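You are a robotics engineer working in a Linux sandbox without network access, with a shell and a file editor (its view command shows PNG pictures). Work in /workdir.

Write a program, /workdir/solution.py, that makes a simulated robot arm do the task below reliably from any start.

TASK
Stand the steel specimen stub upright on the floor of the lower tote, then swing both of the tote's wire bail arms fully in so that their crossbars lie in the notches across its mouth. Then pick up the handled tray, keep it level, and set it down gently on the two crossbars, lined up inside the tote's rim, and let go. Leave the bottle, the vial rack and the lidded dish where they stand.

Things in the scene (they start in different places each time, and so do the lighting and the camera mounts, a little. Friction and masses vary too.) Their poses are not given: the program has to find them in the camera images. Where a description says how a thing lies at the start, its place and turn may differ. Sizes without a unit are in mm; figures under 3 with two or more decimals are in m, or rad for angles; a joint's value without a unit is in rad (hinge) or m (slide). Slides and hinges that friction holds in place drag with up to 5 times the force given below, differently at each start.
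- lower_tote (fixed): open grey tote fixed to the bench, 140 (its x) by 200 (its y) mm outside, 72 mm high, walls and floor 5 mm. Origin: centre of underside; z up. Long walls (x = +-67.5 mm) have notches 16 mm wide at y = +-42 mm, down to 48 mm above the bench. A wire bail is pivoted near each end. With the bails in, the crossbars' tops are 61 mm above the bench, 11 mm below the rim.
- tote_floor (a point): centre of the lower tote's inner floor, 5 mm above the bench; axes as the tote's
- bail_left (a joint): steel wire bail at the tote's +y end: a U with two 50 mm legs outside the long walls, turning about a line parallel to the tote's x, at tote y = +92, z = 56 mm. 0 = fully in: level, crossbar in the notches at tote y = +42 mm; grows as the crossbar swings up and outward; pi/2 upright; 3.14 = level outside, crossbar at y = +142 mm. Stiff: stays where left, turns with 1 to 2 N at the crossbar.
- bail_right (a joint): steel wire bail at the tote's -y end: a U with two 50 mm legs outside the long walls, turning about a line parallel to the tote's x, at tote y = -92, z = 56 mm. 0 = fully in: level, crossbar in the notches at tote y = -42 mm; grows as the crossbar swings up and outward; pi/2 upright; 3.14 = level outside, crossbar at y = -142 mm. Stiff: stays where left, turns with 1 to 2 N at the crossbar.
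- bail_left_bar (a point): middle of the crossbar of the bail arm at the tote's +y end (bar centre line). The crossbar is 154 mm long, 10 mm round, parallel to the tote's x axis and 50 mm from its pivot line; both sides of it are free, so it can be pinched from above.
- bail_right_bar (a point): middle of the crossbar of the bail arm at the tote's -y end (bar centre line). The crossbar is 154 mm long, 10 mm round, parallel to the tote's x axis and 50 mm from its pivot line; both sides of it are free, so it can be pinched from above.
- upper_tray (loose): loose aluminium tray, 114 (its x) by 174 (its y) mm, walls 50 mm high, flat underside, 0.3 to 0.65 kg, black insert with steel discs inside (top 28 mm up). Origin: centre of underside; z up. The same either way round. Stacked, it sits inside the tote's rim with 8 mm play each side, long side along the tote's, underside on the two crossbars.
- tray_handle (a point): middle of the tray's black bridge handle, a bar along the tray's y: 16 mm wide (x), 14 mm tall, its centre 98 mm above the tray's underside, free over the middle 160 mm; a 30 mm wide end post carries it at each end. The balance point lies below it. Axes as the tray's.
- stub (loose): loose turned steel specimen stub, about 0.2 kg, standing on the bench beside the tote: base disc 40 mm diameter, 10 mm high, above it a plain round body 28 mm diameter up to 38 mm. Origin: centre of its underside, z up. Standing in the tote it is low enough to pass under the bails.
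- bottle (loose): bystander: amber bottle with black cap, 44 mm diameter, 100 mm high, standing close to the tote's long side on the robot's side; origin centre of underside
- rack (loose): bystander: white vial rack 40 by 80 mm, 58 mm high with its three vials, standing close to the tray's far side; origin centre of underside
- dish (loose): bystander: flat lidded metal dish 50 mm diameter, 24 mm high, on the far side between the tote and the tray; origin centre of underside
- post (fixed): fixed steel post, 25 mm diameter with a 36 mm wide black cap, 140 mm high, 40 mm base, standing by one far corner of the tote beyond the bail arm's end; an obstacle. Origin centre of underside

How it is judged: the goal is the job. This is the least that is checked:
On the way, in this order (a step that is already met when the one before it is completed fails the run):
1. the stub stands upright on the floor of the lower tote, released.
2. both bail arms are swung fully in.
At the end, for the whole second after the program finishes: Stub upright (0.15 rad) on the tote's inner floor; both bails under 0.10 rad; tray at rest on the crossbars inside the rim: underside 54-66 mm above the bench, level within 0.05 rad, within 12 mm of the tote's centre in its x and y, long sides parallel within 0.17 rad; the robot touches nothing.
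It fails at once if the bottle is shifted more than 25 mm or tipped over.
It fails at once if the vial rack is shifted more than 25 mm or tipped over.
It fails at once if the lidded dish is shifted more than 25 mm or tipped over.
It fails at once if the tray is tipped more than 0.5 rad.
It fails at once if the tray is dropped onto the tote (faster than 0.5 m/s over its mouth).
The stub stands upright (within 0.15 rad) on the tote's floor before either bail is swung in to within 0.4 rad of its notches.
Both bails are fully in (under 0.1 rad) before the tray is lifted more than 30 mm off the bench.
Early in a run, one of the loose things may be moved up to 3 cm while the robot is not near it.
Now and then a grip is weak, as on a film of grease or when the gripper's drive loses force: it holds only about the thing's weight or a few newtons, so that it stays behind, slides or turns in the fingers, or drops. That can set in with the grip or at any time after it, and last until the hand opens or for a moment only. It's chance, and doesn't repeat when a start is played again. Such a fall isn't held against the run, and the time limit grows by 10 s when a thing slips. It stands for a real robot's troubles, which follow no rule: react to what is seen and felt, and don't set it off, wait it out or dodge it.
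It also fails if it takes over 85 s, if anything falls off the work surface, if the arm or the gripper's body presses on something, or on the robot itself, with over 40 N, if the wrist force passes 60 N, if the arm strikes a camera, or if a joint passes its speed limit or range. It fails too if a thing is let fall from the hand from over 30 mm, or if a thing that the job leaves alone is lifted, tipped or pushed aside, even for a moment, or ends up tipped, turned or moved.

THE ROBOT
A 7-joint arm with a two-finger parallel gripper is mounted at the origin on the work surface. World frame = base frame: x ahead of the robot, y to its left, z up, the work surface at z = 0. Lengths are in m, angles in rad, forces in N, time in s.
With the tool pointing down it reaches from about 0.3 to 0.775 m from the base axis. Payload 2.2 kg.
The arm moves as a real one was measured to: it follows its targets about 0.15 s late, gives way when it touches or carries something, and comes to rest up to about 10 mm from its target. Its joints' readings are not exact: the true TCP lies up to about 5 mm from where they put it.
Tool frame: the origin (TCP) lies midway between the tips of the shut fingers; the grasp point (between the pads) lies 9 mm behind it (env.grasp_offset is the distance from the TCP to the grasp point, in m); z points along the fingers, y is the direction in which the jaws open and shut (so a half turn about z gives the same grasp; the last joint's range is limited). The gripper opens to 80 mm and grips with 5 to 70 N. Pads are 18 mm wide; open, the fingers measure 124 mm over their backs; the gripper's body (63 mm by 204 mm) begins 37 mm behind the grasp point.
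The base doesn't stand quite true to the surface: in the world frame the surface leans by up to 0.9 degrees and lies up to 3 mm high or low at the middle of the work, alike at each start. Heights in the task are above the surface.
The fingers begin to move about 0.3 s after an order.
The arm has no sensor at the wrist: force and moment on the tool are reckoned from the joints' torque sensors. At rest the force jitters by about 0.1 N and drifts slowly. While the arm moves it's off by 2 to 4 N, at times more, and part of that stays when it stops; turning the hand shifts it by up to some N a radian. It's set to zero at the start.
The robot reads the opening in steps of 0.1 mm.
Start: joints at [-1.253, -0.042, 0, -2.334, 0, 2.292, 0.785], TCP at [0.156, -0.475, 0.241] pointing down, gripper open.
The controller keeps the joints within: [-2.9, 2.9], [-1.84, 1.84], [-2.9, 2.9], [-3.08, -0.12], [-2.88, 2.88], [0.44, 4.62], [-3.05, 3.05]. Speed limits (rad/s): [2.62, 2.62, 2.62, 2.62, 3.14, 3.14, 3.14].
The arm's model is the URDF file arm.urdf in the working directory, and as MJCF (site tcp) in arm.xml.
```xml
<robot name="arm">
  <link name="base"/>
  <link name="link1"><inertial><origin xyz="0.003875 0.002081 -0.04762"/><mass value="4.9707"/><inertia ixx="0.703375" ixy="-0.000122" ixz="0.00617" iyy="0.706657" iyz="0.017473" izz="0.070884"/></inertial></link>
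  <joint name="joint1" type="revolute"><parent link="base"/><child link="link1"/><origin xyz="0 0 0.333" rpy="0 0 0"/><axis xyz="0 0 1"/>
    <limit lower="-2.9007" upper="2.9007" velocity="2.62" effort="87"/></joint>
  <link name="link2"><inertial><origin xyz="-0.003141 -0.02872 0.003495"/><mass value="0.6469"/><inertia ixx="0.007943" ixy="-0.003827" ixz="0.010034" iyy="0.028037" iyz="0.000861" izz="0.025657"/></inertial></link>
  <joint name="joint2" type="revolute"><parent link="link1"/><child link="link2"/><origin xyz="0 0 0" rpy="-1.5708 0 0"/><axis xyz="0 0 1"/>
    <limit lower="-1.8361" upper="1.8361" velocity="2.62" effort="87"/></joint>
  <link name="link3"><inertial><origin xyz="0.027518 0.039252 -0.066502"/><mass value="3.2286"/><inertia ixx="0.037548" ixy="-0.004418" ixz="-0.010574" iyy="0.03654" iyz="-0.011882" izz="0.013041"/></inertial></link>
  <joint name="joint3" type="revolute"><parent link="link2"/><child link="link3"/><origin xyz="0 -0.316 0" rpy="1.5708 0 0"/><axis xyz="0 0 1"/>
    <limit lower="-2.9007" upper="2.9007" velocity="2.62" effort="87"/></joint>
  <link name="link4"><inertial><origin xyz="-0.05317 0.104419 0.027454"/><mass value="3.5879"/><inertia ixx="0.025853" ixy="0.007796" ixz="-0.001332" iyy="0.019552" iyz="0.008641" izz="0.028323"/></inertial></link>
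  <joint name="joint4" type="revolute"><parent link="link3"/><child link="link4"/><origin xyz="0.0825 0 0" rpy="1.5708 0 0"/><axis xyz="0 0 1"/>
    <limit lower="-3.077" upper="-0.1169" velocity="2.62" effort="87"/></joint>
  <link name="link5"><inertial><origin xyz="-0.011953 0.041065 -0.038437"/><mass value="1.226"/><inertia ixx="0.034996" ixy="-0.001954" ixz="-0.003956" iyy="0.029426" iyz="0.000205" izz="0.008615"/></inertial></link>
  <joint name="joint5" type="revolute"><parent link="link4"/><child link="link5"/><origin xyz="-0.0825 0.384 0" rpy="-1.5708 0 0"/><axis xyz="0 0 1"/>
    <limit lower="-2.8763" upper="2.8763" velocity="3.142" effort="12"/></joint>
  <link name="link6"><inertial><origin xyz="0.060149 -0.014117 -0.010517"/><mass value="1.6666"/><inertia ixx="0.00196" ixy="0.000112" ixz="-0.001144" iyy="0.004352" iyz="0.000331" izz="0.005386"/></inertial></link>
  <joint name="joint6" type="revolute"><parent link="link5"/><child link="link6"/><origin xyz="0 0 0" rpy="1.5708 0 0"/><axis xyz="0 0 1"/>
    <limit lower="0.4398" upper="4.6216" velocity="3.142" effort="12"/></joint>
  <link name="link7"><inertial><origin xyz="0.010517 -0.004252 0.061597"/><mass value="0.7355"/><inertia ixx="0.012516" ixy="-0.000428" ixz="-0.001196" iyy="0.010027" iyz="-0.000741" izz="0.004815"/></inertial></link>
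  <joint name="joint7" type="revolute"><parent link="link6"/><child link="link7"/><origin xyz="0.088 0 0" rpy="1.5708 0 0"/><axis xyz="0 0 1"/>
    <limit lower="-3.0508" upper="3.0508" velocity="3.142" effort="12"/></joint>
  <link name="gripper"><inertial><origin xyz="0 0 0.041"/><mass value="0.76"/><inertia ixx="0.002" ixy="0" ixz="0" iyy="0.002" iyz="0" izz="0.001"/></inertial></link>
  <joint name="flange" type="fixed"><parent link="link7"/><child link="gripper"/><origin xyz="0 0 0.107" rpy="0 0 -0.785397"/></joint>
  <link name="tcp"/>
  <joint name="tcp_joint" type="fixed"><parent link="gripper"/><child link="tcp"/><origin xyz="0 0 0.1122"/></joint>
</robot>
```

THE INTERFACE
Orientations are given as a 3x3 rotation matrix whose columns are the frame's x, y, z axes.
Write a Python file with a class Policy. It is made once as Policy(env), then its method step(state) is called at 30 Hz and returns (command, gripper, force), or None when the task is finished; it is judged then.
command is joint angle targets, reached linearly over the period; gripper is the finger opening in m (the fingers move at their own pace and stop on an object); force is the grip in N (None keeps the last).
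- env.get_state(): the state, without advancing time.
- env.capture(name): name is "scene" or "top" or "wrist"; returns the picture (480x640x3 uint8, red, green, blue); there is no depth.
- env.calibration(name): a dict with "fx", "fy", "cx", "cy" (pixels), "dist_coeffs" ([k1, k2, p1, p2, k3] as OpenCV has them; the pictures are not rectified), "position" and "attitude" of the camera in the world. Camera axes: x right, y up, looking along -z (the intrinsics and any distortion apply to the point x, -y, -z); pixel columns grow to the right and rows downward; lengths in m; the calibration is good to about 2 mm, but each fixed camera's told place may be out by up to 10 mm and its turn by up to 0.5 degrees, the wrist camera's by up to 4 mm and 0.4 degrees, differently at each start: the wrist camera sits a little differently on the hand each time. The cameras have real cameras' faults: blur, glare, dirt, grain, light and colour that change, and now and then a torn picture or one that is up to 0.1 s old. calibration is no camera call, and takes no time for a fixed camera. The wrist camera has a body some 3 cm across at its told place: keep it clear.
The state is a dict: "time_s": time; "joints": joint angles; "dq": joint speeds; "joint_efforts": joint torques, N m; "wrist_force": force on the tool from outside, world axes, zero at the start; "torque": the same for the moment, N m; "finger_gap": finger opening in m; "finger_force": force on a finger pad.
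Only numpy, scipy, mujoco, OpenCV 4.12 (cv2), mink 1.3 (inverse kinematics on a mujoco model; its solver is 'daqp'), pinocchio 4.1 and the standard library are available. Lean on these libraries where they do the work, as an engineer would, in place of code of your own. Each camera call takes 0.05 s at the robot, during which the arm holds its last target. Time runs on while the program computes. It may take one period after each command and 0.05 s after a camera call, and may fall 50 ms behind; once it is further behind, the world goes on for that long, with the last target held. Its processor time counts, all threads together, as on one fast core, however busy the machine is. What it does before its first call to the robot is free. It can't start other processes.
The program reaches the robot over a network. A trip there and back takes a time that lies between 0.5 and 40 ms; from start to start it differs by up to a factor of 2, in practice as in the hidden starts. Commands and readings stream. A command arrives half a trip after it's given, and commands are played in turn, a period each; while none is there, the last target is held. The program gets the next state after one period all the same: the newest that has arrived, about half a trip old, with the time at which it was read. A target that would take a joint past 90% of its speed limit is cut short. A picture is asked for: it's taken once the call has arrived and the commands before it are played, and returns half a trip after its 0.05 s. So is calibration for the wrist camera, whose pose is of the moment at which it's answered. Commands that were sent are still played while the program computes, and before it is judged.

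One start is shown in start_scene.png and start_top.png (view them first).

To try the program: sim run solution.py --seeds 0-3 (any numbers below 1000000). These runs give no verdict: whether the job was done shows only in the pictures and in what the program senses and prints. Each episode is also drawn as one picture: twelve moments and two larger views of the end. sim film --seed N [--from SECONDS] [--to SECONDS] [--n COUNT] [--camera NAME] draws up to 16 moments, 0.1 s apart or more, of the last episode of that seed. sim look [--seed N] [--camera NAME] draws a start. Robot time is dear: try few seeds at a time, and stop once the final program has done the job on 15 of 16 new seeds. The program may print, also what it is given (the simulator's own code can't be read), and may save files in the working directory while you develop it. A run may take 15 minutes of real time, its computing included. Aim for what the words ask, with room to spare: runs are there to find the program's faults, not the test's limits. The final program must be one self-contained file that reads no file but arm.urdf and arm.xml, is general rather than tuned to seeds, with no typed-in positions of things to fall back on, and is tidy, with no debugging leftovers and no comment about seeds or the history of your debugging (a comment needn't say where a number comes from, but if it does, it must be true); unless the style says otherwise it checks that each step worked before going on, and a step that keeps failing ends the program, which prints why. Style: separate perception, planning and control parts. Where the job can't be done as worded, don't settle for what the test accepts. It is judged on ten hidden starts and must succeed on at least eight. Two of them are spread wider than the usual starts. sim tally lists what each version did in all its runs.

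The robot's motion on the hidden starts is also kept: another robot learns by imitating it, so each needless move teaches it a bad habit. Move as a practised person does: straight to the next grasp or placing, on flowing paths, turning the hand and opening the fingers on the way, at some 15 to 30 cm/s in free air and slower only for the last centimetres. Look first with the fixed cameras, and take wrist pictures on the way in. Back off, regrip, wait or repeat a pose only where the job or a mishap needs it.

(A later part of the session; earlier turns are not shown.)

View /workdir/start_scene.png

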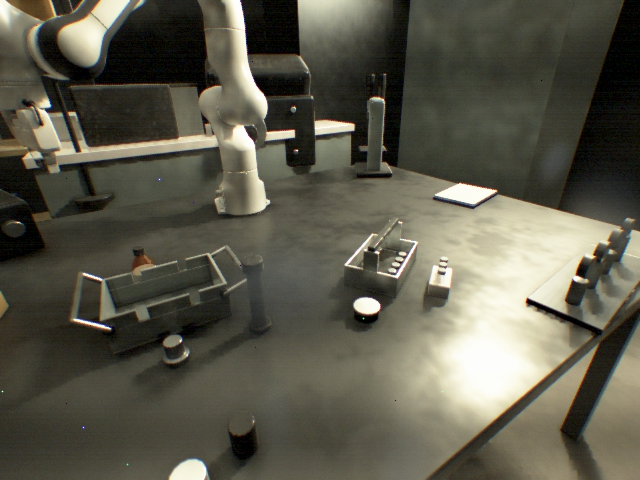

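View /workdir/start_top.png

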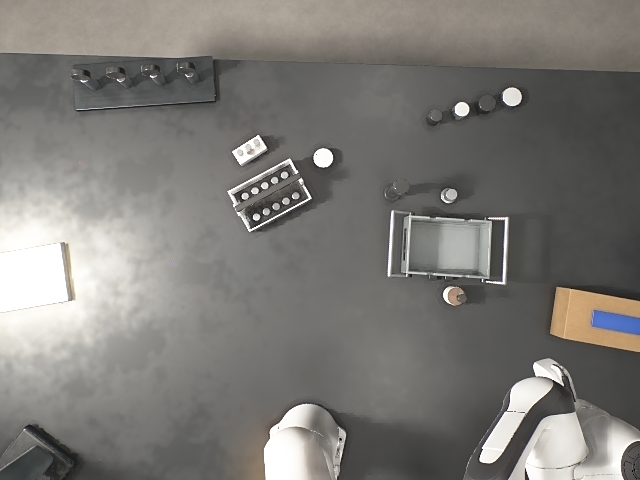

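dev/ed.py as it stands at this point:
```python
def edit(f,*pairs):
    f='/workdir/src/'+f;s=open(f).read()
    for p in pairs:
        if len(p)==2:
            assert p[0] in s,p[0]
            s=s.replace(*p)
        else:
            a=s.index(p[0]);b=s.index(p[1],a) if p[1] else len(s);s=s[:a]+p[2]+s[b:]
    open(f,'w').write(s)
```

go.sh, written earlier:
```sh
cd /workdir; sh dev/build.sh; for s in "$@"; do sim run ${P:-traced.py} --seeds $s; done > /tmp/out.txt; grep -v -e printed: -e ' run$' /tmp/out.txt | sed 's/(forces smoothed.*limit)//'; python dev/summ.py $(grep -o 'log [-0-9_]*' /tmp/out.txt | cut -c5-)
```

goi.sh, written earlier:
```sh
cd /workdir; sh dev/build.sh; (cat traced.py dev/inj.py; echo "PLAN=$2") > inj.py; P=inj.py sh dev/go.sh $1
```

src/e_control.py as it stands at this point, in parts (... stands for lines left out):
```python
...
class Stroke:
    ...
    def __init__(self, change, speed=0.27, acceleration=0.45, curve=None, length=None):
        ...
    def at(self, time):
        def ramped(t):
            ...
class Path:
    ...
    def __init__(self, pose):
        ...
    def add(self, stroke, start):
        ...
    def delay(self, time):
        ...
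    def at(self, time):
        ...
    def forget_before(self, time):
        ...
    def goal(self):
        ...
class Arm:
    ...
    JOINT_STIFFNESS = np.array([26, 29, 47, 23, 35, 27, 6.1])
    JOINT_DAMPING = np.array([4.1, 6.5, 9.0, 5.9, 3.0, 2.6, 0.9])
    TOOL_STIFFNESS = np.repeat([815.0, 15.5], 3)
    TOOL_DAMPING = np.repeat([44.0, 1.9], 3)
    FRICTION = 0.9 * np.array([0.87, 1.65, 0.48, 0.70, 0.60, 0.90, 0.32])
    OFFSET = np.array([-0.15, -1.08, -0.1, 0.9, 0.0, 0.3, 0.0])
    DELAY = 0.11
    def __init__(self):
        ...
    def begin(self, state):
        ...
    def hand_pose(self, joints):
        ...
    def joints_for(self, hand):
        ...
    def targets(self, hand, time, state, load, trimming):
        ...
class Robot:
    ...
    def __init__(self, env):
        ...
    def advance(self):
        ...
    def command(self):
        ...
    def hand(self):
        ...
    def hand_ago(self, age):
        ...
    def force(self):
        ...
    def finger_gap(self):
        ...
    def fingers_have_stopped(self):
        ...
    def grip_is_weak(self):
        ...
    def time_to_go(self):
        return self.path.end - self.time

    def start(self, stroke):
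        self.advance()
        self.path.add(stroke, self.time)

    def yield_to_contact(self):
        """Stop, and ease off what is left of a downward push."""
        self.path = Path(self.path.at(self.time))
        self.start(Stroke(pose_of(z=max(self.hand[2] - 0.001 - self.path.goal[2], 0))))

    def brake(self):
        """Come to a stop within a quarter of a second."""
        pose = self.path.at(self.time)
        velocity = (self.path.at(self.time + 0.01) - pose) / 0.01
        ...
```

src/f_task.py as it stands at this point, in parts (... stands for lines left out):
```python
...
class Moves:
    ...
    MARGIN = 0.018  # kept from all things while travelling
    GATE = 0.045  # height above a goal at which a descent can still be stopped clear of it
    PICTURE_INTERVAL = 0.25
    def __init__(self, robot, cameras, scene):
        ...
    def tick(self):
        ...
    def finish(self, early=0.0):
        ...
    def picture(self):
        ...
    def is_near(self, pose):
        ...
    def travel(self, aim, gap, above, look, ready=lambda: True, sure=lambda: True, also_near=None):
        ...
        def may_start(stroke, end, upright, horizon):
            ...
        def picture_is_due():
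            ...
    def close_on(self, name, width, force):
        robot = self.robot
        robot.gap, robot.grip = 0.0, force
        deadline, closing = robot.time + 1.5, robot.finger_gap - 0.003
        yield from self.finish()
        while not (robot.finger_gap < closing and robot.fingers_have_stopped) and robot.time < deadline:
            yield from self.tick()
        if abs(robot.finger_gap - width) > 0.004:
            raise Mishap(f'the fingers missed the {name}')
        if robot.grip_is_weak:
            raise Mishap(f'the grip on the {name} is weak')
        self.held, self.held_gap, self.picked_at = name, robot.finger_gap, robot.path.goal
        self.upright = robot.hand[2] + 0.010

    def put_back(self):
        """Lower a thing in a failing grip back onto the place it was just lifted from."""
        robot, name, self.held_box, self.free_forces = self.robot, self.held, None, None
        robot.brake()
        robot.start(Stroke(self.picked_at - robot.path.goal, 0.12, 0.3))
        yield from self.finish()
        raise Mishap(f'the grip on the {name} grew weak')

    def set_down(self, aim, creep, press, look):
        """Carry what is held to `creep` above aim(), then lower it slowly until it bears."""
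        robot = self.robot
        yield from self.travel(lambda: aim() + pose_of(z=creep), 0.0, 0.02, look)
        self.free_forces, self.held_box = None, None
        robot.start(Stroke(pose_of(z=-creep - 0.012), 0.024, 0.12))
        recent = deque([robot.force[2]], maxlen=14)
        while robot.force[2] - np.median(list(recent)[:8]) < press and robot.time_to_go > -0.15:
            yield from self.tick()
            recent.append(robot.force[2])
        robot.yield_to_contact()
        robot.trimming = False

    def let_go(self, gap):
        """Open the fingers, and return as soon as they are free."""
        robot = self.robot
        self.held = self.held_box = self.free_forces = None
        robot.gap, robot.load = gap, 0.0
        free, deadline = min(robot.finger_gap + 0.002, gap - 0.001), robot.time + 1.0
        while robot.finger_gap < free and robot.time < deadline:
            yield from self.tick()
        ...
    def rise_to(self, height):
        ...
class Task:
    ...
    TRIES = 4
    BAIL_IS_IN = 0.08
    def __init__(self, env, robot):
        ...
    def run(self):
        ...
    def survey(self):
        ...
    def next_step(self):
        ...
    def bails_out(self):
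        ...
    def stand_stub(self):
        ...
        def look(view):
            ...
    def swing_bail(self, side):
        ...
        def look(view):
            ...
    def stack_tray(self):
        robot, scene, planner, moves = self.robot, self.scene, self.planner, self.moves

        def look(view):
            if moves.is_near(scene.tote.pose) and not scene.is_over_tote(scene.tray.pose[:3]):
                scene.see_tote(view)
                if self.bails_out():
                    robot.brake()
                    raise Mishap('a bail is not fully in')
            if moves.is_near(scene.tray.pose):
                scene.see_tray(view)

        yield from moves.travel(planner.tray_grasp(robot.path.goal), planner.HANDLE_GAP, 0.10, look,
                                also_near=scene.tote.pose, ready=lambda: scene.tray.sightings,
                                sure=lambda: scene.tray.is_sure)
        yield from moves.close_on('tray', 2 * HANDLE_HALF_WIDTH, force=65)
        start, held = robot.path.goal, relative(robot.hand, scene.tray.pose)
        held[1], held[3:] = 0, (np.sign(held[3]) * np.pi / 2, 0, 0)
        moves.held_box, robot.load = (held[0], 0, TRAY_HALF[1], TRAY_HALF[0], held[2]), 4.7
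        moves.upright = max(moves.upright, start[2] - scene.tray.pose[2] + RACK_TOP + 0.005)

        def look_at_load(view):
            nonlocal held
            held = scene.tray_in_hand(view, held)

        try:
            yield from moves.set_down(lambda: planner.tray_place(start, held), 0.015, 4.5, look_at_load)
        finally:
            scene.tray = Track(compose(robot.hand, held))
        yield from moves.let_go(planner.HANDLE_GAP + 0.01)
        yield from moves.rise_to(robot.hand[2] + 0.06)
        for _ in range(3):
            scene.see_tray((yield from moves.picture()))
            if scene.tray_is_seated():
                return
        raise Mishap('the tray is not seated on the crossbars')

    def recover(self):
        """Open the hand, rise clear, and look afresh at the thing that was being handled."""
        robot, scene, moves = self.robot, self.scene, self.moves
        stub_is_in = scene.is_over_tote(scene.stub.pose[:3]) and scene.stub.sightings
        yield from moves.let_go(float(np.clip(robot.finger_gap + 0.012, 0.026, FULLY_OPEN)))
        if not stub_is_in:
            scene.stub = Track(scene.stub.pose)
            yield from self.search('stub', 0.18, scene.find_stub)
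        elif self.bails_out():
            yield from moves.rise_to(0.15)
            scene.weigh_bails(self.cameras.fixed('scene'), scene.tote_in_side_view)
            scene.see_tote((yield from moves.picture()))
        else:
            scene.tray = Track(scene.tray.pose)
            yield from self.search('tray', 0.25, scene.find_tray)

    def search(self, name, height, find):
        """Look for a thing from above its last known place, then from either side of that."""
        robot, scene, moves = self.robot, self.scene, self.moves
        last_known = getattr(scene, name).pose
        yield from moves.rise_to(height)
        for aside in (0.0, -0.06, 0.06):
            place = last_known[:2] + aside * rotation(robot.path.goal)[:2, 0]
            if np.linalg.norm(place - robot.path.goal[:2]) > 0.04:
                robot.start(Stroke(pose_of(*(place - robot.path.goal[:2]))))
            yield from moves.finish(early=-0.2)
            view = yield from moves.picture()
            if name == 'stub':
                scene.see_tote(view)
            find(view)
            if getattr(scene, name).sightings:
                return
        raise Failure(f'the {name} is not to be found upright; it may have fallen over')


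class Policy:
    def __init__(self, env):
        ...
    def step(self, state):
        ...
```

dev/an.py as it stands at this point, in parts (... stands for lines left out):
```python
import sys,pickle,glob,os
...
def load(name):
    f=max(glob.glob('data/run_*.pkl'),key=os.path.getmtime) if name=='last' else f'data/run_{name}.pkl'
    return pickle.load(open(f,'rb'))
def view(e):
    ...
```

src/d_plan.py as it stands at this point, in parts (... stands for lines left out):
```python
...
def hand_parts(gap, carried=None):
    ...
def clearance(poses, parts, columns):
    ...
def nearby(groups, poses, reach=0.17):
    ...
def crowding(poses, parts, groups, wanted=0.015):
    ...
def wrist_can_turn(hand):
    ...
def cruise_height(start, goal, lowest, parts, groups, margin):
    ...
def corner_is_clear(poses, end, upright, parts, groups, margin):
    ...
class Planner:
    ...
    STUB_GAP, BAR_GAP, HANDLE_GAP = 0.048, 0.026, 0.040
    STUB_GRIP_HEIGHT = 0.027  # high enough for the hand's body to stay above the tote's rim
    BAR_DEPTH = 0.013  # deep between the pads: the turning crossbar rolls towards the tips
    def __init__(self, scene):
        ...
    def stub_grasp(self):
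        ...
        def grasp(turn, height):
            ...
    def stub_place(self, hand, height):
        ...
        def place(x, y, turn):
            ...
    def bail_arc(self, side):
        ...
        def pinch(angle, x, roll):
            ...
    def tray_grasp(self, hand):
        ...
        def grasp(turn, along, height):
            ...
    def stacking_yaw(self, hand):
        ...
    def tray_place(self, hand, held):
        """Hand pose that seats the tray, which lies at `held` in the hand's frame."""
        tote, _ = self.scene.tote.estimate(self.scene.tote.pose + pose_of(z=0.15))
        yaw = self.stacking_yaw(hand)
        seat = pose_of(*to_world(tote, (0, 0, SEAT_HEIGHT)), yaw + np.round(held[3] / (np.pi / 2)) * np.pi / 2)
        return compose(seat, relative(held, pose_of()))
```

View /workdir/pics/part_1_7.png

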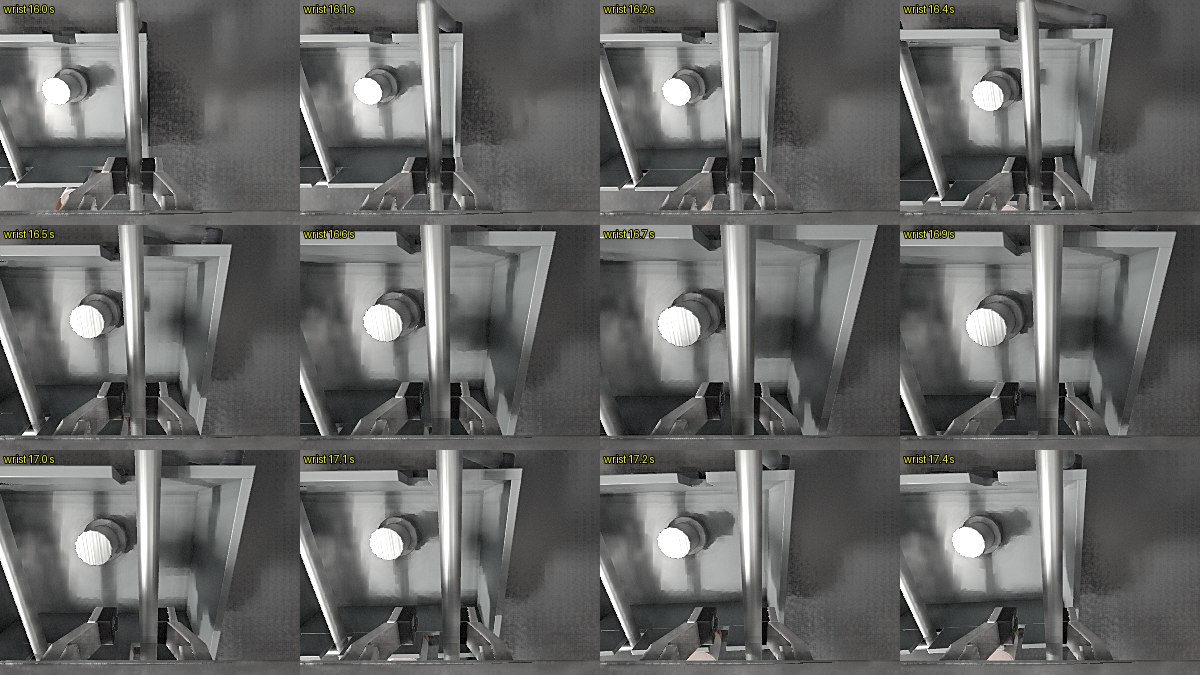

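```bash
cd /workdir && python - <<'EOF'
import sys;sys.path.insert(0,'dev')
from ed import edit
edit('e_control.py',('''    def yield_to_contact(self):
        """Stop, and ease off what is left of a downward push."""
        self.path = Path(self.path.at(self.time))
''','''    def halt(self):
        self.path = Path(self.path.at(self.time))

    def yield_to_contact(self):
        """Stop, and ease off what is left of a downward push."""
        self.halt()
'''))
edit('f_task.py',('''        yield from self.finish()


class Task:''','''        yield from self.finish()

    def withdraw(self, height):
        """Get clear after a mishap. If a finger catches, go back and open further."""
        robot = self.robot
        self.held = self.held_box = self.free_forces = None
        yield from self.finish()
        low, gap = robot.path.goal, max(robot.finger_gap + 0.014, 0.036)
        for extra in (0.0, 0.014, 0.028):
            yield from self.let_go(min(gap + extra, FULLY_OPEN))
            while not robot.fingers_have_stopped:
                yield from self.tick()
            limit = max(np.linalg.norm(robot.force), 5) + 10
            robot.start(Stroke(pose_of(z=np.clip(height - low[2], 0, 0.05)), 0.07, 0.3))
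            while np.linalg.norm(robot.force) < limit:
                if robot.time_to_go < 0.2:
                    return (yield from self.rise_to(height))
                yield from self.tick()
            robot.halt()
            robot.start(Stroke(low - robot.path.goal, 0.12, 0.5))
            yield from self.finish()
        raise Failure('the fingers are caught on something')


class Task:'''),
('''        yield from moves.let_go(float(np.clip(robot.finger_gap + 0.012, 0.026, FULLY_OPEN)))
''',''),
('''        robot, scene, moves = self.robot, self.scene, self.moves
        stub_is_in = scene.is_over_tote(scene.stub.pose[:3]) and scene.stub.sightings
        if not stub_is_in:''','''        scene, moves = self.scene, self.moves
        if not (scene.is_over_tote(scene.stub.pose[:3]) and scene.stub.sightings):'''),
('yield from moves.rise_to(0.15)','yield from moves.withdraw(0.15)'),
('''        yield from moves.rise_to(height)
        for aside''','''        yield from moves.withdraw(height)
        for aside'''))
EOF
sh dev/goi.sh 7 "[('crossbar','abs(l[1])<.08','open'),('crossbar','abs(l[1])<.055','open'),('tray','c<.012','open')]"
```

```text
seed 7: ran (36.23 s, 0.53 s of it while the program computed)
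  peaks : {'wrist_N': 17.19, 'joint_speed': 0.32}
    11.5 INJECT crossbar abs(l[1])<.08 open
    11.9 brake
    11.9 Trying to swing in the left bail: the crossbar slipped out of the fingers.
    15.8 INJECT crossbar abs(l[1])<.055 open
    16.2 brake
    16.2 Trying to swing in the left bail: the crossbar slipped out of the fingers.
    31.7 INJECT tray c<.012 open
    32.1 brake
    32.1 Trying to stack the tray: the tray slipped out of the fingers.
    34.9 Done: the stub is in the tote, the bails are in and the tray sits on them.
    log 472_251 tray [2.8, -1.3, 61.1, -3141.1, 10.4, 7.6] bails 0.03 0.03
seed 7 drawn, picture: /workdir/pics/film_40_7.png
472_251 T 34.7 vmax 0.36 idle 0.30 cpu 113 bails0 2.85 2.61 @(3.01 2.63)@(0.39 2.63)@(0.49 2.63)@(0.03 2.63)
  stand_ [25.9, -0.1, 32.2] yaw -0.00 Fz 11 | recove [-11.5, 41.6, 39.8] yaw -0.00 Fz 1 | recove [-12.7, 40.4, 40.1] yaw -0.00 Fz 1 | swing_ [-11.1, 42.1, 44.4] yaw -0.00 Fz 16 | swing_ [-8.5, -41.4, 44.5] yaw -0.00 Fz 25 | recove [1.2, 0.7, 160.5] yaw 1.56 Fz 24 | 
   q: {'model': '0.88/0.88', 'tote_edges': '0.94/0.98', 'stub_edges': '0.95/1.00', 'tray_edges': '0.86/0.97'} pics 34
   travel push max 3.5, grip min 0.00
```

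```bash
cd /workdir && sh dev/goi.sh 9 "[('stub','up>.05','open'),('tray','far>.03','open'),('tray','c<.16','open')]"
```

```text
seed 9: ran (13.14 s, 0.52 s of it while the program computed)
  peaks : {'wrist_N': 3.69, 'joint_speed': 0.33}
    5.7 INJECT stub up>.05 open
    6.1 brake
    6.1 Trying to stand the stub in the tote: the stub slipped out of the fingers.
    11.8 Stopped: the stub is not to be found upright; it may have fallen over.
    log 438_148 tray [-34.5, -390.7, -0.8, -727.1, 13.3, -7.3] bails 2.55 2.99
seed 9 drawn, picture: /workdir/pics/film_41_9.png
438_148 T 11.7 vmax 0.32 idle 0.23 cpu 55 bails0 2.69 2.97 
  recove [25.7, 9.3, 113.7] yaw 0.00 Fz -1 | 
   q: {'model': '0.88/0.88', 'tote_edges': '0.97/1.00', 'stub_edges': '0.87/1.00', 'tray_edges': '0.00/0.00'} pics 13
   travel push max 3.1, grip min 0.00
```

```bash
cd /workdir && sim film --seed 9 --from 5.7 --to 9 --n 12 --camera wrist
```

```text
picture: /workdir/pics/part_2_9.png
```

View /workdir/pics/part_2_9.png

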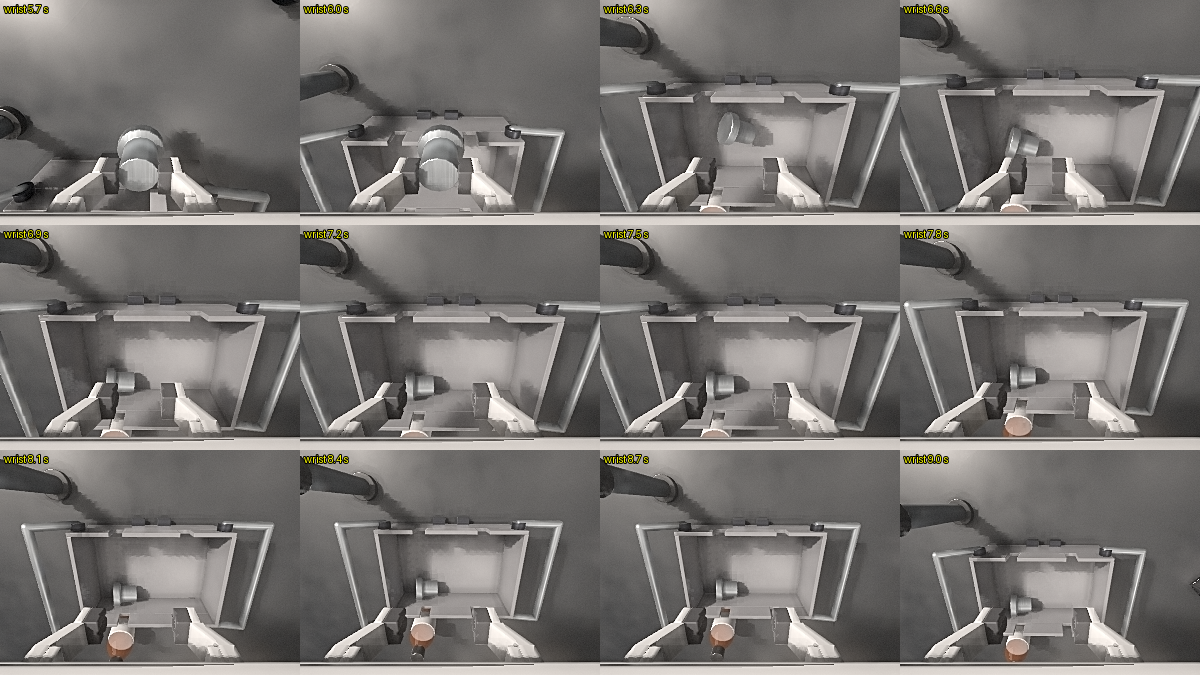

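```bash
cd /workdir && sh dev/goi.sh 9 "[('tray','up>.005','open'),('tray','far>.03','open')]"
```

```text
seed 9: ran (37.23 s, 0.53 s of it while the program computed)
  peaks : {'wrist_N': 19.55, 'joint_speed': 0.47}
    20.5 INJECT tray up>.005 open
    20.9 brake
    20.9 Trying to stack the tray: the tray slipped out of the fingers.
    26.1 INJECT tray far>.03 open
    26.5 brake
    26.5 Trying to stack the tray: the tray slipped out of the fingers.
    35.9 Done: the stub is in the tote, the bails are in and the tray sits on them.
    log 438_148 tray [1.4, 0.1, 61.9, -0.7, 9.3, 5.7] bails 0.01 0.01
seed 9 drawn, picture: /workdir/pics/film_42_9.png
438_148 T 35.8 vmax 0.33 idle 0.23 cpu 70 bails0 2.69 2.97 @(2.55 3.01)@(0.01 3.01)
  stand_ [25.8, 10.0, 30.5] yaw -0.00 Fz 8 | swing_ [-13.0, 43.4, 41.5] yaw -0.01 Fz 18 | swing_ [3.4, -41.3, 42.0] yaw 0.00 Fz 19 | recove [-28.7, -352.4, 189.3] yaw 0.92 Fz -1 | recove [-11.5, -191.8, 186.7] yaw 1.22 Fz 1 | stack_ [3.1, -1.3, 150.8] yaw 1.57 Fz 10 | 
   q: {'model': '0.88/0.88', 'tote_edges': '0.95/0.99', 'stub_edges': '0.97/1.00', 'tray_edges': '0.92/0.96'} pics 37
   travel push max 3.8, grip min 0.00
```

View /workdir/pics/film_42_9.png

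```bash
cd /workdir && cat src/b_vision.py; awk 'length>110' solution.py | wc -l; python -m pyflakes solution.py 2>&1 | head
```

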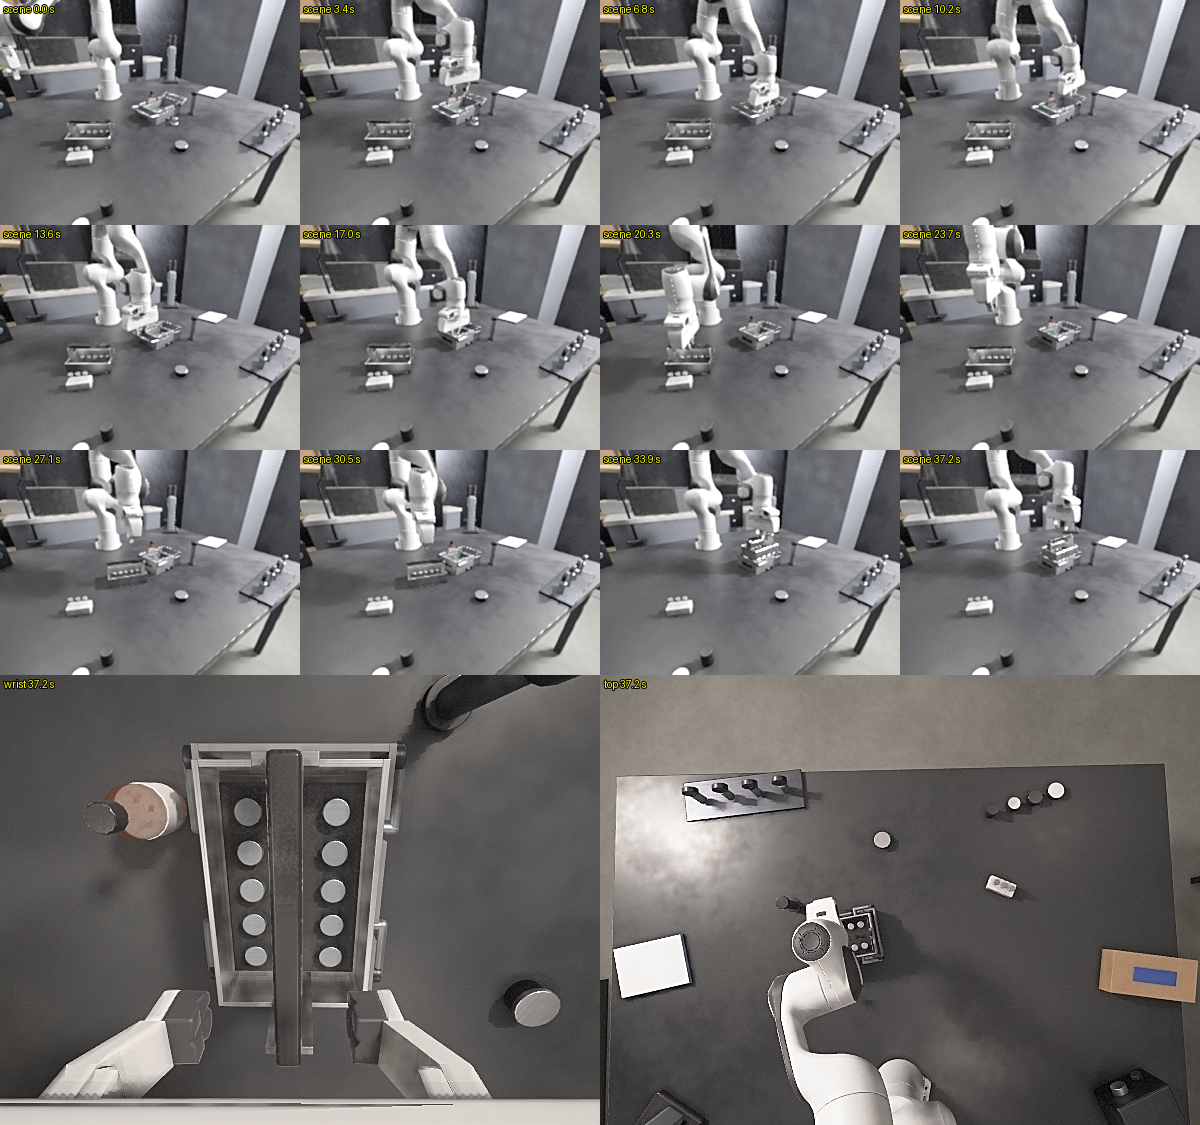

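```text
# ======================================================================================
# Perception: edge models
# ======================================================================================
# An edge model is an array with a row per sample: point (3), tangent (3), and how much
# the edge counts when its dark side, not its bright side, is left of the tangent.

def line_edges(start, end, count, reverse=1.0):
    start, end = np.asarray(start, float)[..., None, :], np.asarray(end, float)[..., None, :]
    points = start + (np.arange(count)[:, None] + 0.5) / count * (end - start)
    tangents = np.broadcast_to(unit(end - start), points.shape)
    return np.concatenate([points, tangents, np.full_like(points[..., :1], reverse)], -1)


def circle_edges(radius, z, count, reverse=1.0):
    return np.c_[ring(radius, z, count), np.cross((0, 0, 1), ring(1, 0, count)),
                 np.full(count, reverse)]


def rod_edges(start, end, radius, eye, count, reverse=1.0):
    """Both outlines of a round rod, as seen from the point `eye`."""
    edges = line_edges(start, end, count, reverse)
    aside = radius * unit(np.cross(edges[..., 3:6], eye - edges[..., :3]))
    right, left = edges.copy(), edges * (1, 1, 1, -1, -1, -1, 1)
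    right[..., :3] += aside
    left[..., :3] -= aside
    return np.concatenate([right, left], -2)


def rim_edges(half, wall, z, count):
    """Outer and inner edge of a bright rectangular rim."""
    corners = np.array([(1, -1), (1, 1), (-1, 1), (-1, -1), (1, -1)])
    outer = np.c_[corners * half, np.full(5, z)]
    inner = np.c_[corners * np.subtract(half, wall), np.full(5, z)][::-1]
    return np.vstack([line_edges(loop[i], loop[i + 1], count, 0.5)
                      for loop in (outer, inner) for i in range(4)])


def tote_edges(eye):
    rim = rim_edges(TOTE_HALF, TOTE_WALL, TOTE_RIM, 22)
    parts = [rim[np.abs(np.abs(rim[:, 1]) - NOTCH_Y) > NOTCH_HALF + 0.001]]
    for x in (-TOTE_HALF[0], TOTE_HALF[0] - TOTE_WALL):
        for y in np.add.outer((-NOTCH_Y, NOTCH_Y), (-NOTCH_HALF, NOTCH_HALF)).ravel():
            parts.append(line_edges((x, y, TOTE_RIM), (x + TOTE_WALL, y, TOTE_RIM), 2))
    return np.vstack(parts)


def crossbar_edges(side, angle, eye, radius=BAR_RADIUS):
    bar, along = bar_centre(side, angle), np.array([BAR_HALF - BAR_RADIUS, 0, 0])
    return rod_edges(bar - along, bar + along, radius, eye, 14)


def leg_edges(side, angle, eye):
    bar, pivot = bar_centre(side, angle), np.array([0, side * PIVOT_Y, PIVOT_Z])
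    return np.concatenate([rod_edges(0.7 * pivot + 0.3 * bar + end, bar + end, LEG_RADIUS, eye, 5)
                           for end in np.outer((1, -1), (BAR_HALF, 0, 0))], -2)


def tray_edges(eye):
    rim = rim_edges(TRAY_HALF, TRAY_WALL, TRAY_RIM, 14)
    parts = [rim[np.abs(rim[:, 0]) > 0.017]]
    for x in (-HANDLE_HALF_WIDTH, HANDLE_HALF_WIDTH):
        # Where the camera sees the handle's flank, its outline is the lower edge.
        z = 2 * HANDLE_Z - HANDLE_TOP if eye[0] / x > 1 else HANDLE_TOP
        parts.append(line_edges((x, -0.075, z), (x, 0.075, z), 14))
    disc = circle_edges(DISC_RADIUS, DISC_TOP, 8, 0.0)
    parts += [disc + np.r_[centre, 0, 0, 0, 0] for centre in DISC_CENTRES]
    return np.vstack(parts)


def stub_edges(eye):
    base = circle_edges(STUB_BASE_RADIUS, STUB_BASE_TOP, 28, 0.6)
    sight = eye - base[:, :3]
    at_top = base[:, :3] + sight * (STUB_TOP - STUB_BASE_TOP) / sight[:, 2:]
    behind_body = np.min([np.linalg.norm((share * at_top + (1 - share) * base[:, :3])[:, :2], axis=1)
                          for share in (0.25, 0.5, 0.75, 1.0)], axis=0) < STUB_RADIUS + 0.001
    return np.vstack([circle_edges(STUB_RADIUS, STUB_TOP, 24, 0.6), base[~behind_body]])


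def post_edges(eye):
    return np.vstack([rod_edges((0, 0, 0.012), (0, 0, POST_TOP - 0.02), POST_RADIUS, eye, 12),
                      circle_edges(POST_CAP_RADIUS, POST_TOP, 16),
                      circle_edges(POST_BASE_RADIUS, 0.005, 12)])


def dish_edges(eye):
    return circle_edges(DISH_RADIUS, DISH_TOP, 28, 0.3)


def fingertip_edges(gap):
    """The edges of both fingertips that the wrist camera sees, in the hand's frame."""
    outlines_mm = [[(6.9, 15.6, 15), (7.7, 14.7, 2.6), (6.9, 9.5, 2), (6.5, -0.7, 1.5),
                    (2.1, -1.3, 2), (-6.2, -1, 1.6), (-9.5, -0.9, 8), (-9.3, -1, 12.3),
                    (-8.9, -1.2, 19.6), (-9.2, 7, 19.4)],
                   [(6.9, 9.5, 2), (9.3, 7.9, 19.7)]]
    parts = []
    for outline in outlines_mm:
        points = np.array(outline) / 1000 + (0, gap / 2, 0)
        for a, b in zip(points, points[1:]):
            count = int(np.linalg.norm(b - a) / 0.0015)
            parts += [line_edges(a * (1, side, 1), b * (1, side, 1), count) for side in (1, -1)]
    return np.vstack(parts)


# ======================================================================================
# Perception: pictures
# ======================================================================================
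class View:
    """One picture with its camera pose, on which edge models are scored and fitted."""

    CHANCE = 0.25  # what an edge sample scores on average where there is no such edge

    def __init__(self, rgb, lens, position, attitude, smoothing):
        self.rgb, self.lens = rgb, lens
        self.position, self.axes = np.array(position), np.array(attitude) * (1, -1, -1)
        self.gray = cv2.cvtColor(rgb, cv2.COLOR_RGB2GRAY).astype(np.float32)
        soft = cv2.GaussianBlur(self.gray, (0, 0), smoothing)
        dx, dy = (cv2.Sobel(soft, -1, *order, scale=1 / 8) for order in ((1, 0), (0, 1)))
        size = cv2.magnitude(dx, dy)
        grain = 0.7 + 2.0 * float(np.median(size[::5, ::5]))
        level = cv2.blur(cv2.dilate(size, np.ones((5, 5))), (3, 3)) + grain
        # Gradient relative to its surroundings, and a channel that is 1 where usable.
        self.field = cv2.merge([dx / level, dy / level, np.ones_like(dx)])

    def project(self, points):
        return self.pixels(*np.moveaxis((points - self.position) @ self.axes, -1, 0))

    def pixels(self, right, down, depth):
        depth = np.maximum(depth, 1e-3)
        x, y, lens = right / depth, down / depth, self.lens
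        r2 = np.minimum(x * x + y * y, 4.0)
        k1, k2, _, _, k3 = map(float, lens['dist_coeffs'])
        bend = 1 + r2 * (k1 + r2 * (k2 + r2 * k3))
        return np.stack([x * bend * lens['fx'] + lens['cx'], y * bend * lens['fy'] + lens['cy']], -1)

    def sample(self, image, pixels):
        rows = pixels.reshape(-1, *pixels.shape[-2:]).astype(np.float32)
        values = cv2.remap(image, rows, None, cv2.INTER_LINEAR)
        return values.reshape(pixels.shape[:-1] + image.shape[2:])

    def hide(self, points):
        """Ignore the part of the picture that the hull of these world points covers."""
        hull = cv2.convexHull(np.clip(self.project(points), -3000, 3000).astype(np.int32))
        cv2.fillConvexPoly(self.field, hull, (0, 0, 0))

    def normals(self, points, tangents):
        along = unit(self.project(points + 1e-3 * tangents) - self.project(points))
        return np.stack([along[..., 1], -along[..., 0]], -1)

    def responses(self, pixels, normals, reverse):
        """How well the picture shows each edge sample, and whether it is in view."""
        field = self.sample(self.field, pixels)
        across = field[..., 0] * normals[..., 0] + field[..., 1] * normals[..., 1]
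        return np.maximum(across, -reverse * across), field[..., 2]

    def score(self, pose, edges):
        """Score of each model in a stack of edge models, all placed at `pose`."""
        points = to_world(pose, edges[..., :3])
        normals = self.normals(points, edges[..., 3:6] @ rotation(pose).T)
        response, usable = self.responses(self.project(points), normals, edges[..., 6])
        return (response - self.CHANCE * usable).mean(-1)

    def score_shifts(self, pose, model, shifts):
        """Score of a model at `pose` moved by each of the shifts in its own frame."""
        middle = shifts.mean(0)
        edges, axes = model(to_local(pose, self.position) - middle), rotation(pose)
        points = to_world(pose, edges[:, :3])
        normals = self.normals(points + axes @ middle, edges[:, 3:6] @ axes.T)
        seen = np.float32((points - self.position) @ self.axes).T[:, None, :]
        moved = np.float32(shifts @ axes.T @ self.axes).T[:, :, None]
        response, usable = self.responses(self.pixels(*(seen + moved)), np.float32(normals),
                                          np.float32(edges[:, 6]))
        return (response - self.CHANCE * usable).mean(-1)

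    def score_area(self, pose, model, shifts):
        """As score_shifts, for an area so wide that the outlines change across it."""
        tiles = np.floor((shifts[:, :2] - shifts[:, :2].min(0)) / 0.06) @ (1, 100)
        scores = np.zeros(len(shifts))
        for tile in np.unique(tiles):
            scores[tiles == tile] = self.score_shifts(pose, model, shifts[tiles == tile])
        return scores

    def search(self, pose, model, reach, step, heights=(0.0,), turns=(0.0,)):
        """The best-scoring pose on a grid round `pose`."""
        shifts = grid(span(reach, step), span(reach, step), heights)
        poses = [pose + pose_of(yaw=turn) for turn in turns]
        scores = np.array([self.score_shifts(turned, model, shifts) for turned in poses])
        turn, shift = np.unravel_index(scores.argmax(), scores.shape)
        return np.r_[to_world(poses[turn], shifts[shift]), poses[turn][3:]]

    def fit(self, pose, model, freedom, reaches=(4, 3, 2, 2)):
        """Pull a model onto the nearest edges; `freedom` is the pose's prior spread.

        Bright things look wider than they are; this bloom is fitted too. Returns the pose,
        the share of samples in view, and the share that match of those not washed out.
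        """
        edges, freedom = model(to_local(pose, self.position)), np.asarray(freedom, float)
        change, bloom = np.zeros(7), -0.3 * (edges[:, 6] < 1)
        for reach in reaches:
            now = pose + change[:6] * freedom
            points = to_world(now, edges[:, :3])
            pixels = self.project(points)
            normals = self.normals(points, edges[:, 3:6] @ rotation(now).T)
            pixels, unbloomed = pixels + (change[6] * bloom)[:, None] * normals, pixels
            offsets = np.arange(-reach - 1, reach + 1.01, 0.5)
            response, usable = self.responses(pixels + offsets[:, None, None] * normals,
                                              normals, edges[:, 6])
            in_view = usable.min(0) > 0.99
            peak = (response[1:-1] >= response[:-2]) & (response[1:-1] >= response[2:])
            merit = peak * response[1:-1] / (1 + (offsets[1:-1, None] / reach) ** 2)
            best, column = merit.argmax(0) + 1, np.arange(len(edges))
            miss, strength = offsets[best], response[best, column] * peak[best - 1, column]
            weight = in_view * strength ** 2 / (1 + (miss / (0.5 * reach)) ** 2) ** 2
            moved = np.array([to_world(now + 1e-2 * d, edges[:, :3]) for d in np.diag(freedom)])
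            jacobian = np.vstack([((self.project(moved) - unbloomed) * normals).sum(-1) / 1e-2, bloom])
            weighted = 0.5 * jacobian * weight
            change += np.linalg.solve(weighted @ jacobian.T + np.eye(7), weighted @ miss - change)
        matched = in_view & (strength > 0.35) & (np.abs(miss) < 1.6)
        washed_out = self.sample(self.gray, pixels + np.multiply.outer((-3, 3), normals)).min(0) > 235
        telling = matched | (in_view & ~washed_out)
        quality = matched.sum() / max(telling.sum(), 0.5 * in_view.sum(), 1)
        return pose + change[:6] * freedom, in_view.mean(), quality

    def amber(self, frame, places):
        """How much more amber a bottle's shoulder at each place is than its surroundings."""
        def redness(offsets):
            pixels = self.project(to_world(frame, places[:, None] + offsets))
            colour = self.sample(self.rgb, pixels).astype(np.float32)
            return (2 * colour[..., 0] - colour[..., 1] - colour[..., 2]) / (colour.sum(-1) + 60)
        return redness(ring(0.015, 0.070, 10)).mean(1) - redness(ring(0.032, 0.070, 10)).mean(1)

    def rim_candidates(self, halves, heights, centre, reach, count=4):
        """Likely poses of bright rectangular rims of the given sizes, seen from above."""
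        step, level = 0.0025, np.mean(heights)
        ticks = span(reach, step)
        size, middle = len(ticks), (len(ticks) - 1) / 2
        plane = grid(ticks + centre[0], ticks + centre[1], [level]).reshape(size, size, 3)
        plan = cv2.GaussianBlur(self.sample(self.gray, self.project(plane)), (0, 0), 0.7)
        found = [[] for _ in halves]
        for yaw in np.radians(np.arange(0, 90, 2.5)):
            warp = cv2.getRotationMatrix2D((middle, middle), -np.degrees(yaw), 1)
            turned = cv2.warpAffine(plan, warp, (size, size))
            ridges = []
            for axis, box in enumerate(((5, 1), (1, 5))):
                band = cv2.blur(turned, box)
                crest = band - np.maximum(np.roll(band, 2, axis), np.roll(band, -2, axis))
                ridges.append(np.clip(crest / 12, 0, 1))
            for poses, half, height in zip(found, halves, heights):
                scale = (self.position[2] - level) / (self.position[2] - height)
                cells = np.round(np.array(half) * scale / step).astype(int)
                for quarter, (nx, ny) in enumerate((cells, cells[::-1])):
                    rows = cv2.sqrt(np.abs(cv2.dilate(cv2.blur(ridges[0], (2 * ny, 1)), np.ones((2, 1)))))
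                    cols = cv2.sqrt(np.abs(cv2.dilate(cv2.blur(ridges[1], (1, 2 * nx)), np.ones((1, 2)))))
                    sides = (np.roll(rows, nx, 0) + np.roll(rows, -nx, 0)
                             + np.roll(cols, ny, 1) + np.roll(cols, -ny, 1))
                    _, score, _, cell = cv2.minMaxLoc(sides)
                    column, row = cv2.invertAffineTransform(warp) @ (cell[0] - 0.5, cell[1] - 0.5, 1)
                    spot = plane[0, 0, :2] + step * np.array([row, column])
                    spot = self.position[:2] + (spot - self.position[:2]) / scale
                    poses.append((score, *spot, wrap(yaw + quarter * np.pi / 2, np.pi)))
        return [[pose_of(x, y, 0, yaw) for _, x, y, yaw in sorted(poses, reverse=True)[:count]]
                for poses in found]


class WristView(View):
    """A wrist picture. `hands` are the hand's poses at the ages that the picture may have."""

    AGES = np.linspace(0, 0.1, 6)

    def __init__(self, rgb, lens, mount, hands, gap):
        self.hands, self.hand = hands, hands[0]
        self.speed = distance(hands[0], hands[-1]) / self.AGES[-1]
        self.drift = sideways(hands[0], hands[-1])
        position, attitude = mount
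        super().__init__(rgb, lens, to_world(self.hand, position), rotation(self.hand) @ attitude, 1.2)
        inner = gap / 2 - 0.003
        for side in (1, -1):
            tip = grid((-0.010, 0.010), (side * inner, side * (inner + 0.020)), [0.0])
            root = grid((-0.012, 0.012), (side * inner, side * (inner + 0.030)), [BODY_HEIGHT])
            self.hide(to_world(self.hand, np.vstack([tip, root])))
        self.hide(to_world(self.hand, grid((-0.01, 0.016), (-0.1, 0.1), [BODY_HEIGHT])))


8
```

```bash
cd /workdir && awk 'length>108 {print FILENAME": "length": "$0}' src/*.py; python - <<'EOF'
import re,ast,pickle,glob
s=open('solution.py').read()
names=set(re.findall(r'[A-Za-z_]\w+',s))
for n in sorted(names):
    if len(re.findall(r'\b'+n+r'\b',s))==1 and (n.isupper() or re.search(r'def '+n+r'\b|self\.'+n+r'\b',s)): print('once:',n)
L=pickle.load(open(sorted(glob.glob('data/run_*'))[-1],'rb'))
for v in L['views'][:4]: print(v[1][1]['dist_coeffs'])
EOF
```

```text
src/c_scene.py: 109:             outline, *outside = (view.score(tote, crossbar_edges(side, self.ANGLES, eye, BAR_RADIUS + extra))
src/c_scene.py: 111:         lies += [(height, *tilt) for height, size in ((0.012, 0.15), (0.025, 0.3), (0.066, 0.08), (0.066, 0.2))
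src/c_scene.py: 114:                 pose, in_view, matched = view.fit(pose, tray_edges, (0.01, 0.01, 0.01, 0.04, 0.05, 0.05), reaches)
src/d_plan.py: 109:         options = [(turn, self.STUB_GRIP_HEIGHT + extra) for turn in span(1.5, 0.15) for extra in (0, 0.003)]
src/d_plan.py: 112:         options = [(x, y, turn) for x in (0.015, 0.025) for y in span(0.02, 0.01) for turn in span(1.05, 0.175)]
src/d_plan.py: 112:         cost += 0.05 * np.abs(poses[:, 3] - hand[3]) + [0.05 * abs(turn) + abs(y) - x for x, y, turn in options]
src/d_plan.py: 111:         yaws = [tote[3] + turn for turn in (-np.pi / 2, np.pi / 2) if wrist_can_turn(tote + pose_of(yaw=turn))]
src/d_plan.py: 111:         seat = pose_of(*to_world(tote, (0, 0, SEAT_HEIGHT)), yaw + np.round(held[3] / (np.pi / 2)) * np.pi / 2)
src/f_task.py: 113:             poses = np.array([robot.path.at(robot.time + t) + stroke.at(t) for t in np.linspace(0, horizon, 12)])
src/f_task.py: 114:         cruise = cruise_height(start, goal, max(goal[2] + above, self.upright + 0.01), parts, groups, self.MARGIN)
src/f_task.py: 110:                 if sure() and (above <= self.GATE or sideways(robot.path.at(robot.time + 0.2), goal) < 0.005):
src/f_task.py: 110:             yield from moves.set_down(planner.stub_place(robot.path.goal, height), 0.007, 3.5, scene.see_tote)
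once: COLOR_RGB2GRAY
once: INTER_LINEAR
once: SE3
once: SO3
[0.0112 0.0008 0.     0.     0.    ]
[0. 0. 0. 0. 0.]
[-0.0076  0.0103  0.      0.      0.    ]
[0.0112 0.0008 0.     0.     0.    ]
```

```bash
cd /workdir && python - <<'EOF'
import sys;sys.path.insert(0,'dev')
from ed import edit
edit('c_scene.py',
('''            outline, *outside = (view.score(tote, crossbar_edges(side, self.ANGLES, eye, BAR_RADIUS + extra))
                                 for extra in (0, 0.0025, 0.004))''','''            outline, *outside = (view.score(tote, crossbar_edges(side, self.ANGLES, eye, radius))
                                 for radius in BAR_RADIUS + np.array([0, 0.0025, 0.004]))'''),
('''        lies += [(height, *tilt) for height, size in ((0.012, 0.15), (0.025, 0.3), (0.066, 0.08), (0.066, 0.2))
                 for tilt in ((size, 0), (-size, 0), (0, size), (0, -size))]
        best = 0.5''','''        for height, tilt in ((0.012, 0.15), (0.025, 0.3), (0.066, 0.08), (0.066, 0.2)):
            lies += [(height, tilt, 0), (height, -tilt, 0), (height, 0, tilt), (height, 0, -tilt)]
        best, freedom = 0.5, (0.01, 0.01, 0.01, 0.04, 0.05, 0.05)'''),
('view.fit(pose, tray_edges, (0.01, 0.01, 0.01, 0.04, 0.05, 0.05), reaches)','view.fit(pose, tray_edges, freedom, reaches)'))
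edit('d_plan.py',
('''        options = [(turn, self.STUB_GRIP_HEIGHT + extra) for turn in span(1.5, 0.15) for extra in (0, 0.003)]''',
'''        options = grid(span(1.5, 0.15), (self.STUB_GRIP_HEIGHT, self.STUB_GRIP_HEIGHT + 0.003))[:, :2]'''),
('''[(x, y, turn) for x in (0.015, 0.025) for y in span(0.02, 0.01) for turn in span(1.05, 0.175)]''','grid((0.015, 0.025), span(0.02, 0.01), span(1.05, 0.175))'),
('''        cost += 0.05 * np.abs(poses[:, 3] - hand[3]) + [0.05''','''        cost += 0.05 * np.abs(poses[:, 3] - hand[3])
        cost += [0.05'''),
('''        yaws = [tote[3] + turn for turn in (-np.pi / 2, np.pi / 2) if wrist_can_turn(tote + pose_of(yaw=turn))]
        return min(yaws, key=lambda yaw: abs(yaw - hand[3]))''','''        options = [tote + pose_of(yaw=turn) for turn in (-np.pi / 2, np.pi / 2)]
        yaws = [option[3] for option in options if wrist_can_turn(option)]
        return min(yaws, key=lambda yaw: abs(yaw - hand[3]))'''),
('''        yaw = self.stacking_yaw(hand)
        seat = pose_of(*to_world(tote, (0, 0, SEAT_HEIGHT)), yaw + np.round(held[3] / (np.pi / 2)) * np.pi / 2)''',
'''        yaw = self.stacking_yaw(hand) + np.round(held[3] / (np.pi / 2)) * np.pi / 2
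        seat = pose_of(*to_world(tote, (0, 0, SEAT_HEIGHT)), yaw)'''))
edit('f_task.py',
('''            poses = np.array([robot.path.at(robot.time + t) + stroke.at(t) for t in np.linspace(0, horizon, 12)])''',
'''            times = np.linspace(0, horizon, 12)
            poses = np.array([robot.path.at(robot.time + t) + stroke.at(t) for t in times])'''),
('''        cruise = cruise_height(start, goal, max(goal[2] + above, self.upright + 0.01), parts, groups, self.MARGIN)''',
'''        lowest = max(goal[2] + above, self.upright + 0.01)
        cruise = cruise_height(start, goal, lowest, parts, groups, self.MARGIN)'''),
('''                if sure() and (above <= self.GATE or sideways(robot.path.at(robot.time + 0.2), goal) < 0.005):''',
'''                in_line = above <= self.GATE or sideways(robot.path.at(robot.time + 0.2), goal) < 0.005
                if sure() and in_line:'''),
('''        try:
            yield from moves.set_down(planner.stub_place(robot.path.goal, height), 0.007, 3.5, scene.see_tote)''',
'''        place = planner.stub_place(robot.path.goal, height)
        try:
            yield from moves.set_down(place, creep=0.007, press=3.5, look=scene.see_tote)'''),
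('''moves.set_down(lambda: planner.tray_place(start, held), 0.015, 4.5, look_at_load)''',
'''moves.set_down(lambda: planner.tray_place(start, held),
                                      creep=0.015, press=4.5, look=look_at_load)'''))
EOF
sh dev/go.sh 20-23
```

```text
seed 20: ran (26.87 s, 0.42 s of it while the program computed)
  peaks : {'wrist_N': 18.24, 'joint_speed': 0.55}
    25.6 Done: the stub is in the tote, the bails are in and the tray sits on them.
    log 451_176 tray [1.7, -0.5, 61.4, -0.6, -2.3, -3.4] bails 0.01 0.01
seed 21: ran (31.43 s, 0.47 s of it while the program computed)
  peaks : {'wrist_N': 19.3, 'joint_speed': 0.44}
    16.9 brake
    16.9 Trying to stack the tray: a bail is not fully in.
    30.1 Done: the stub is in the tote, the bails are in and the tray sits on them.
    log 515_-250 tray [0.0, -0.5, 60.6, -0.4, -0.5, 6.9] bails 0.07 0.07
seed 22: ran (27.88 s, 0.44 s of it while the program computed)
  peaks : {'wrist_N': 18.94, 'joint_speed': 0.36}
    26.5 Done: the stub is in the tote, the bails are in and the tray sits on them.
    log 421_286 tray [2.7, -0.1, 61.6, 3.4, 2.7, 2.5] bails -0.01 -0.01
seed 23: ran (30.06 s, 0.5 s of it while the program computed)
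  peaks : {'wrist_N': 20.83, 'joint_speed': 0.37}
    19.2 brake
    19.2 Trying to stack the tray: the tray slipped out of the fingers.
    28.7 Done: the stub is in the tote, the bails are in and the tray sits on them.
    log 465_-270 tray [0.5, -0.4, 61.2, 0.3, -5.8, 2.8] bails 0.03 -0.01
seed 20 drawn, picture: /workdir/pics/film_46_20.png
seed 21 drawn, picture: /workdir/pics/film_46_21.png
seed 22 drawn, picture: /workdir/pics/film_46_22.png
seed 23 drawn, picture: /workdir/pics/film_46_23.png
451_176 T 25.5 vmax 0.34 idle 0.23 cpu 42 bails0 2.05 2.97 @(2.29 2.93)@(0.01 2.93)
  stand_ [26.2, -10.8, 32.1] yaw -0.00 Fz 9 | swing_ [-0.5, 43.0, 40.9] yaw -0.00 Fz 19 | swing_ [-8.1, -41.5, 43.5] yaw -0.00 Fz 18 | stack_ [1.6, -0.6, 150.5] yaw 1.57 Fz 9 | 
   q: {'model': '0.89/0.89', 'tote_edges': '0.78/0.98', 'stub_edges': '0.93/0.98', 'tray_edges': '0.91/0.96'} pics 29
   travel push max 3.8, grip min 1.00
515_-250 T 30.0 vmax 0.36 idle 0.23 cpu 41 bails0 2.67 2.41 @(2.63 2.41)@(2.63 0.03)@(0.07 0.09)
  stand_ [25.7, 9.4, 31.1] yaw -0.00 Fz 10 | swing_ [4.0, -40.7, 42.2] yaw 0.00 Fz 22 | swing_ [-13.0, 43.2, 43.7] yaw -0.00 Fz 18 | recove [1.1, 230.3, 187.8] yaw 0.67 Fz 1 | swing_ [-11.6, -42.2, 47.8] yaw 0.00 Fz 16 | stack_ [-0.3, 0.0, 149.3] yaw 1.57 Fz 10 | 
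   q: {'model': '0.89/0.89', 'tote_edges': '0.90/0.97', 'stub_edges': '0.95/0.96', 'tray_edges': '0.89/0.97'} pics 33
   travel push max 3.6, grip min 1.00
421_286 T 26.5 vmax 0.34 idle 0.23 cpu 41 bails0 2.65 2.79 @(2.55 2.87)@(-0.01 2.87)
  stand_ [25.9, -0.7, 31.2] yaw -0.00 Fz 13 | swing_ [-14.1, 43.7, 40.8] yaw -0.01 Fz 18 | swing_ [-8.0, -40.7, 42.6] yaw 0.00 Fz 26 | stack_ [3.0, -1.2, 148.4] yaw -1.57 Fz 13 | 
   q: {'model': '0.88/0.88', 'tote_edges': '0.86/0.95', 'stub_edges': '0.95/1.00', 'tray_edges': '0.88/0.93'} pics 28
   travel push max 3.5, grip min 1.00
465_-270 T 28.6 vmax 0.36 idle 0.23 cpu 59 bails0 2.19 2.59 @(2.21 2.63)@(2.19 -0.03)
  stand_ [25.3, 0.1, 30.3] yaw -0.00 Fz 6 | swing_ [-7.4, -40.8, 42.7] yaw 0.00 Fz 17 | swing_ [-12.1, 43.4, 43.7] yaw -0.00 Fz 26 | recove [39.9, 473.0, 170.2] yaw -0.51 Fz 2 | stack_ [0.2, -0.2, 148.9] yaw -1.57 Fz 9 | 
   q: {'model': '0.86/0.86', 'tote_edges': '0.78/0.96', 'stub_edges': '0.94/1.00', 'tray_edges': '0.86/0.96'} pics 30
   travel push max 4.5, grip min 0.64
```

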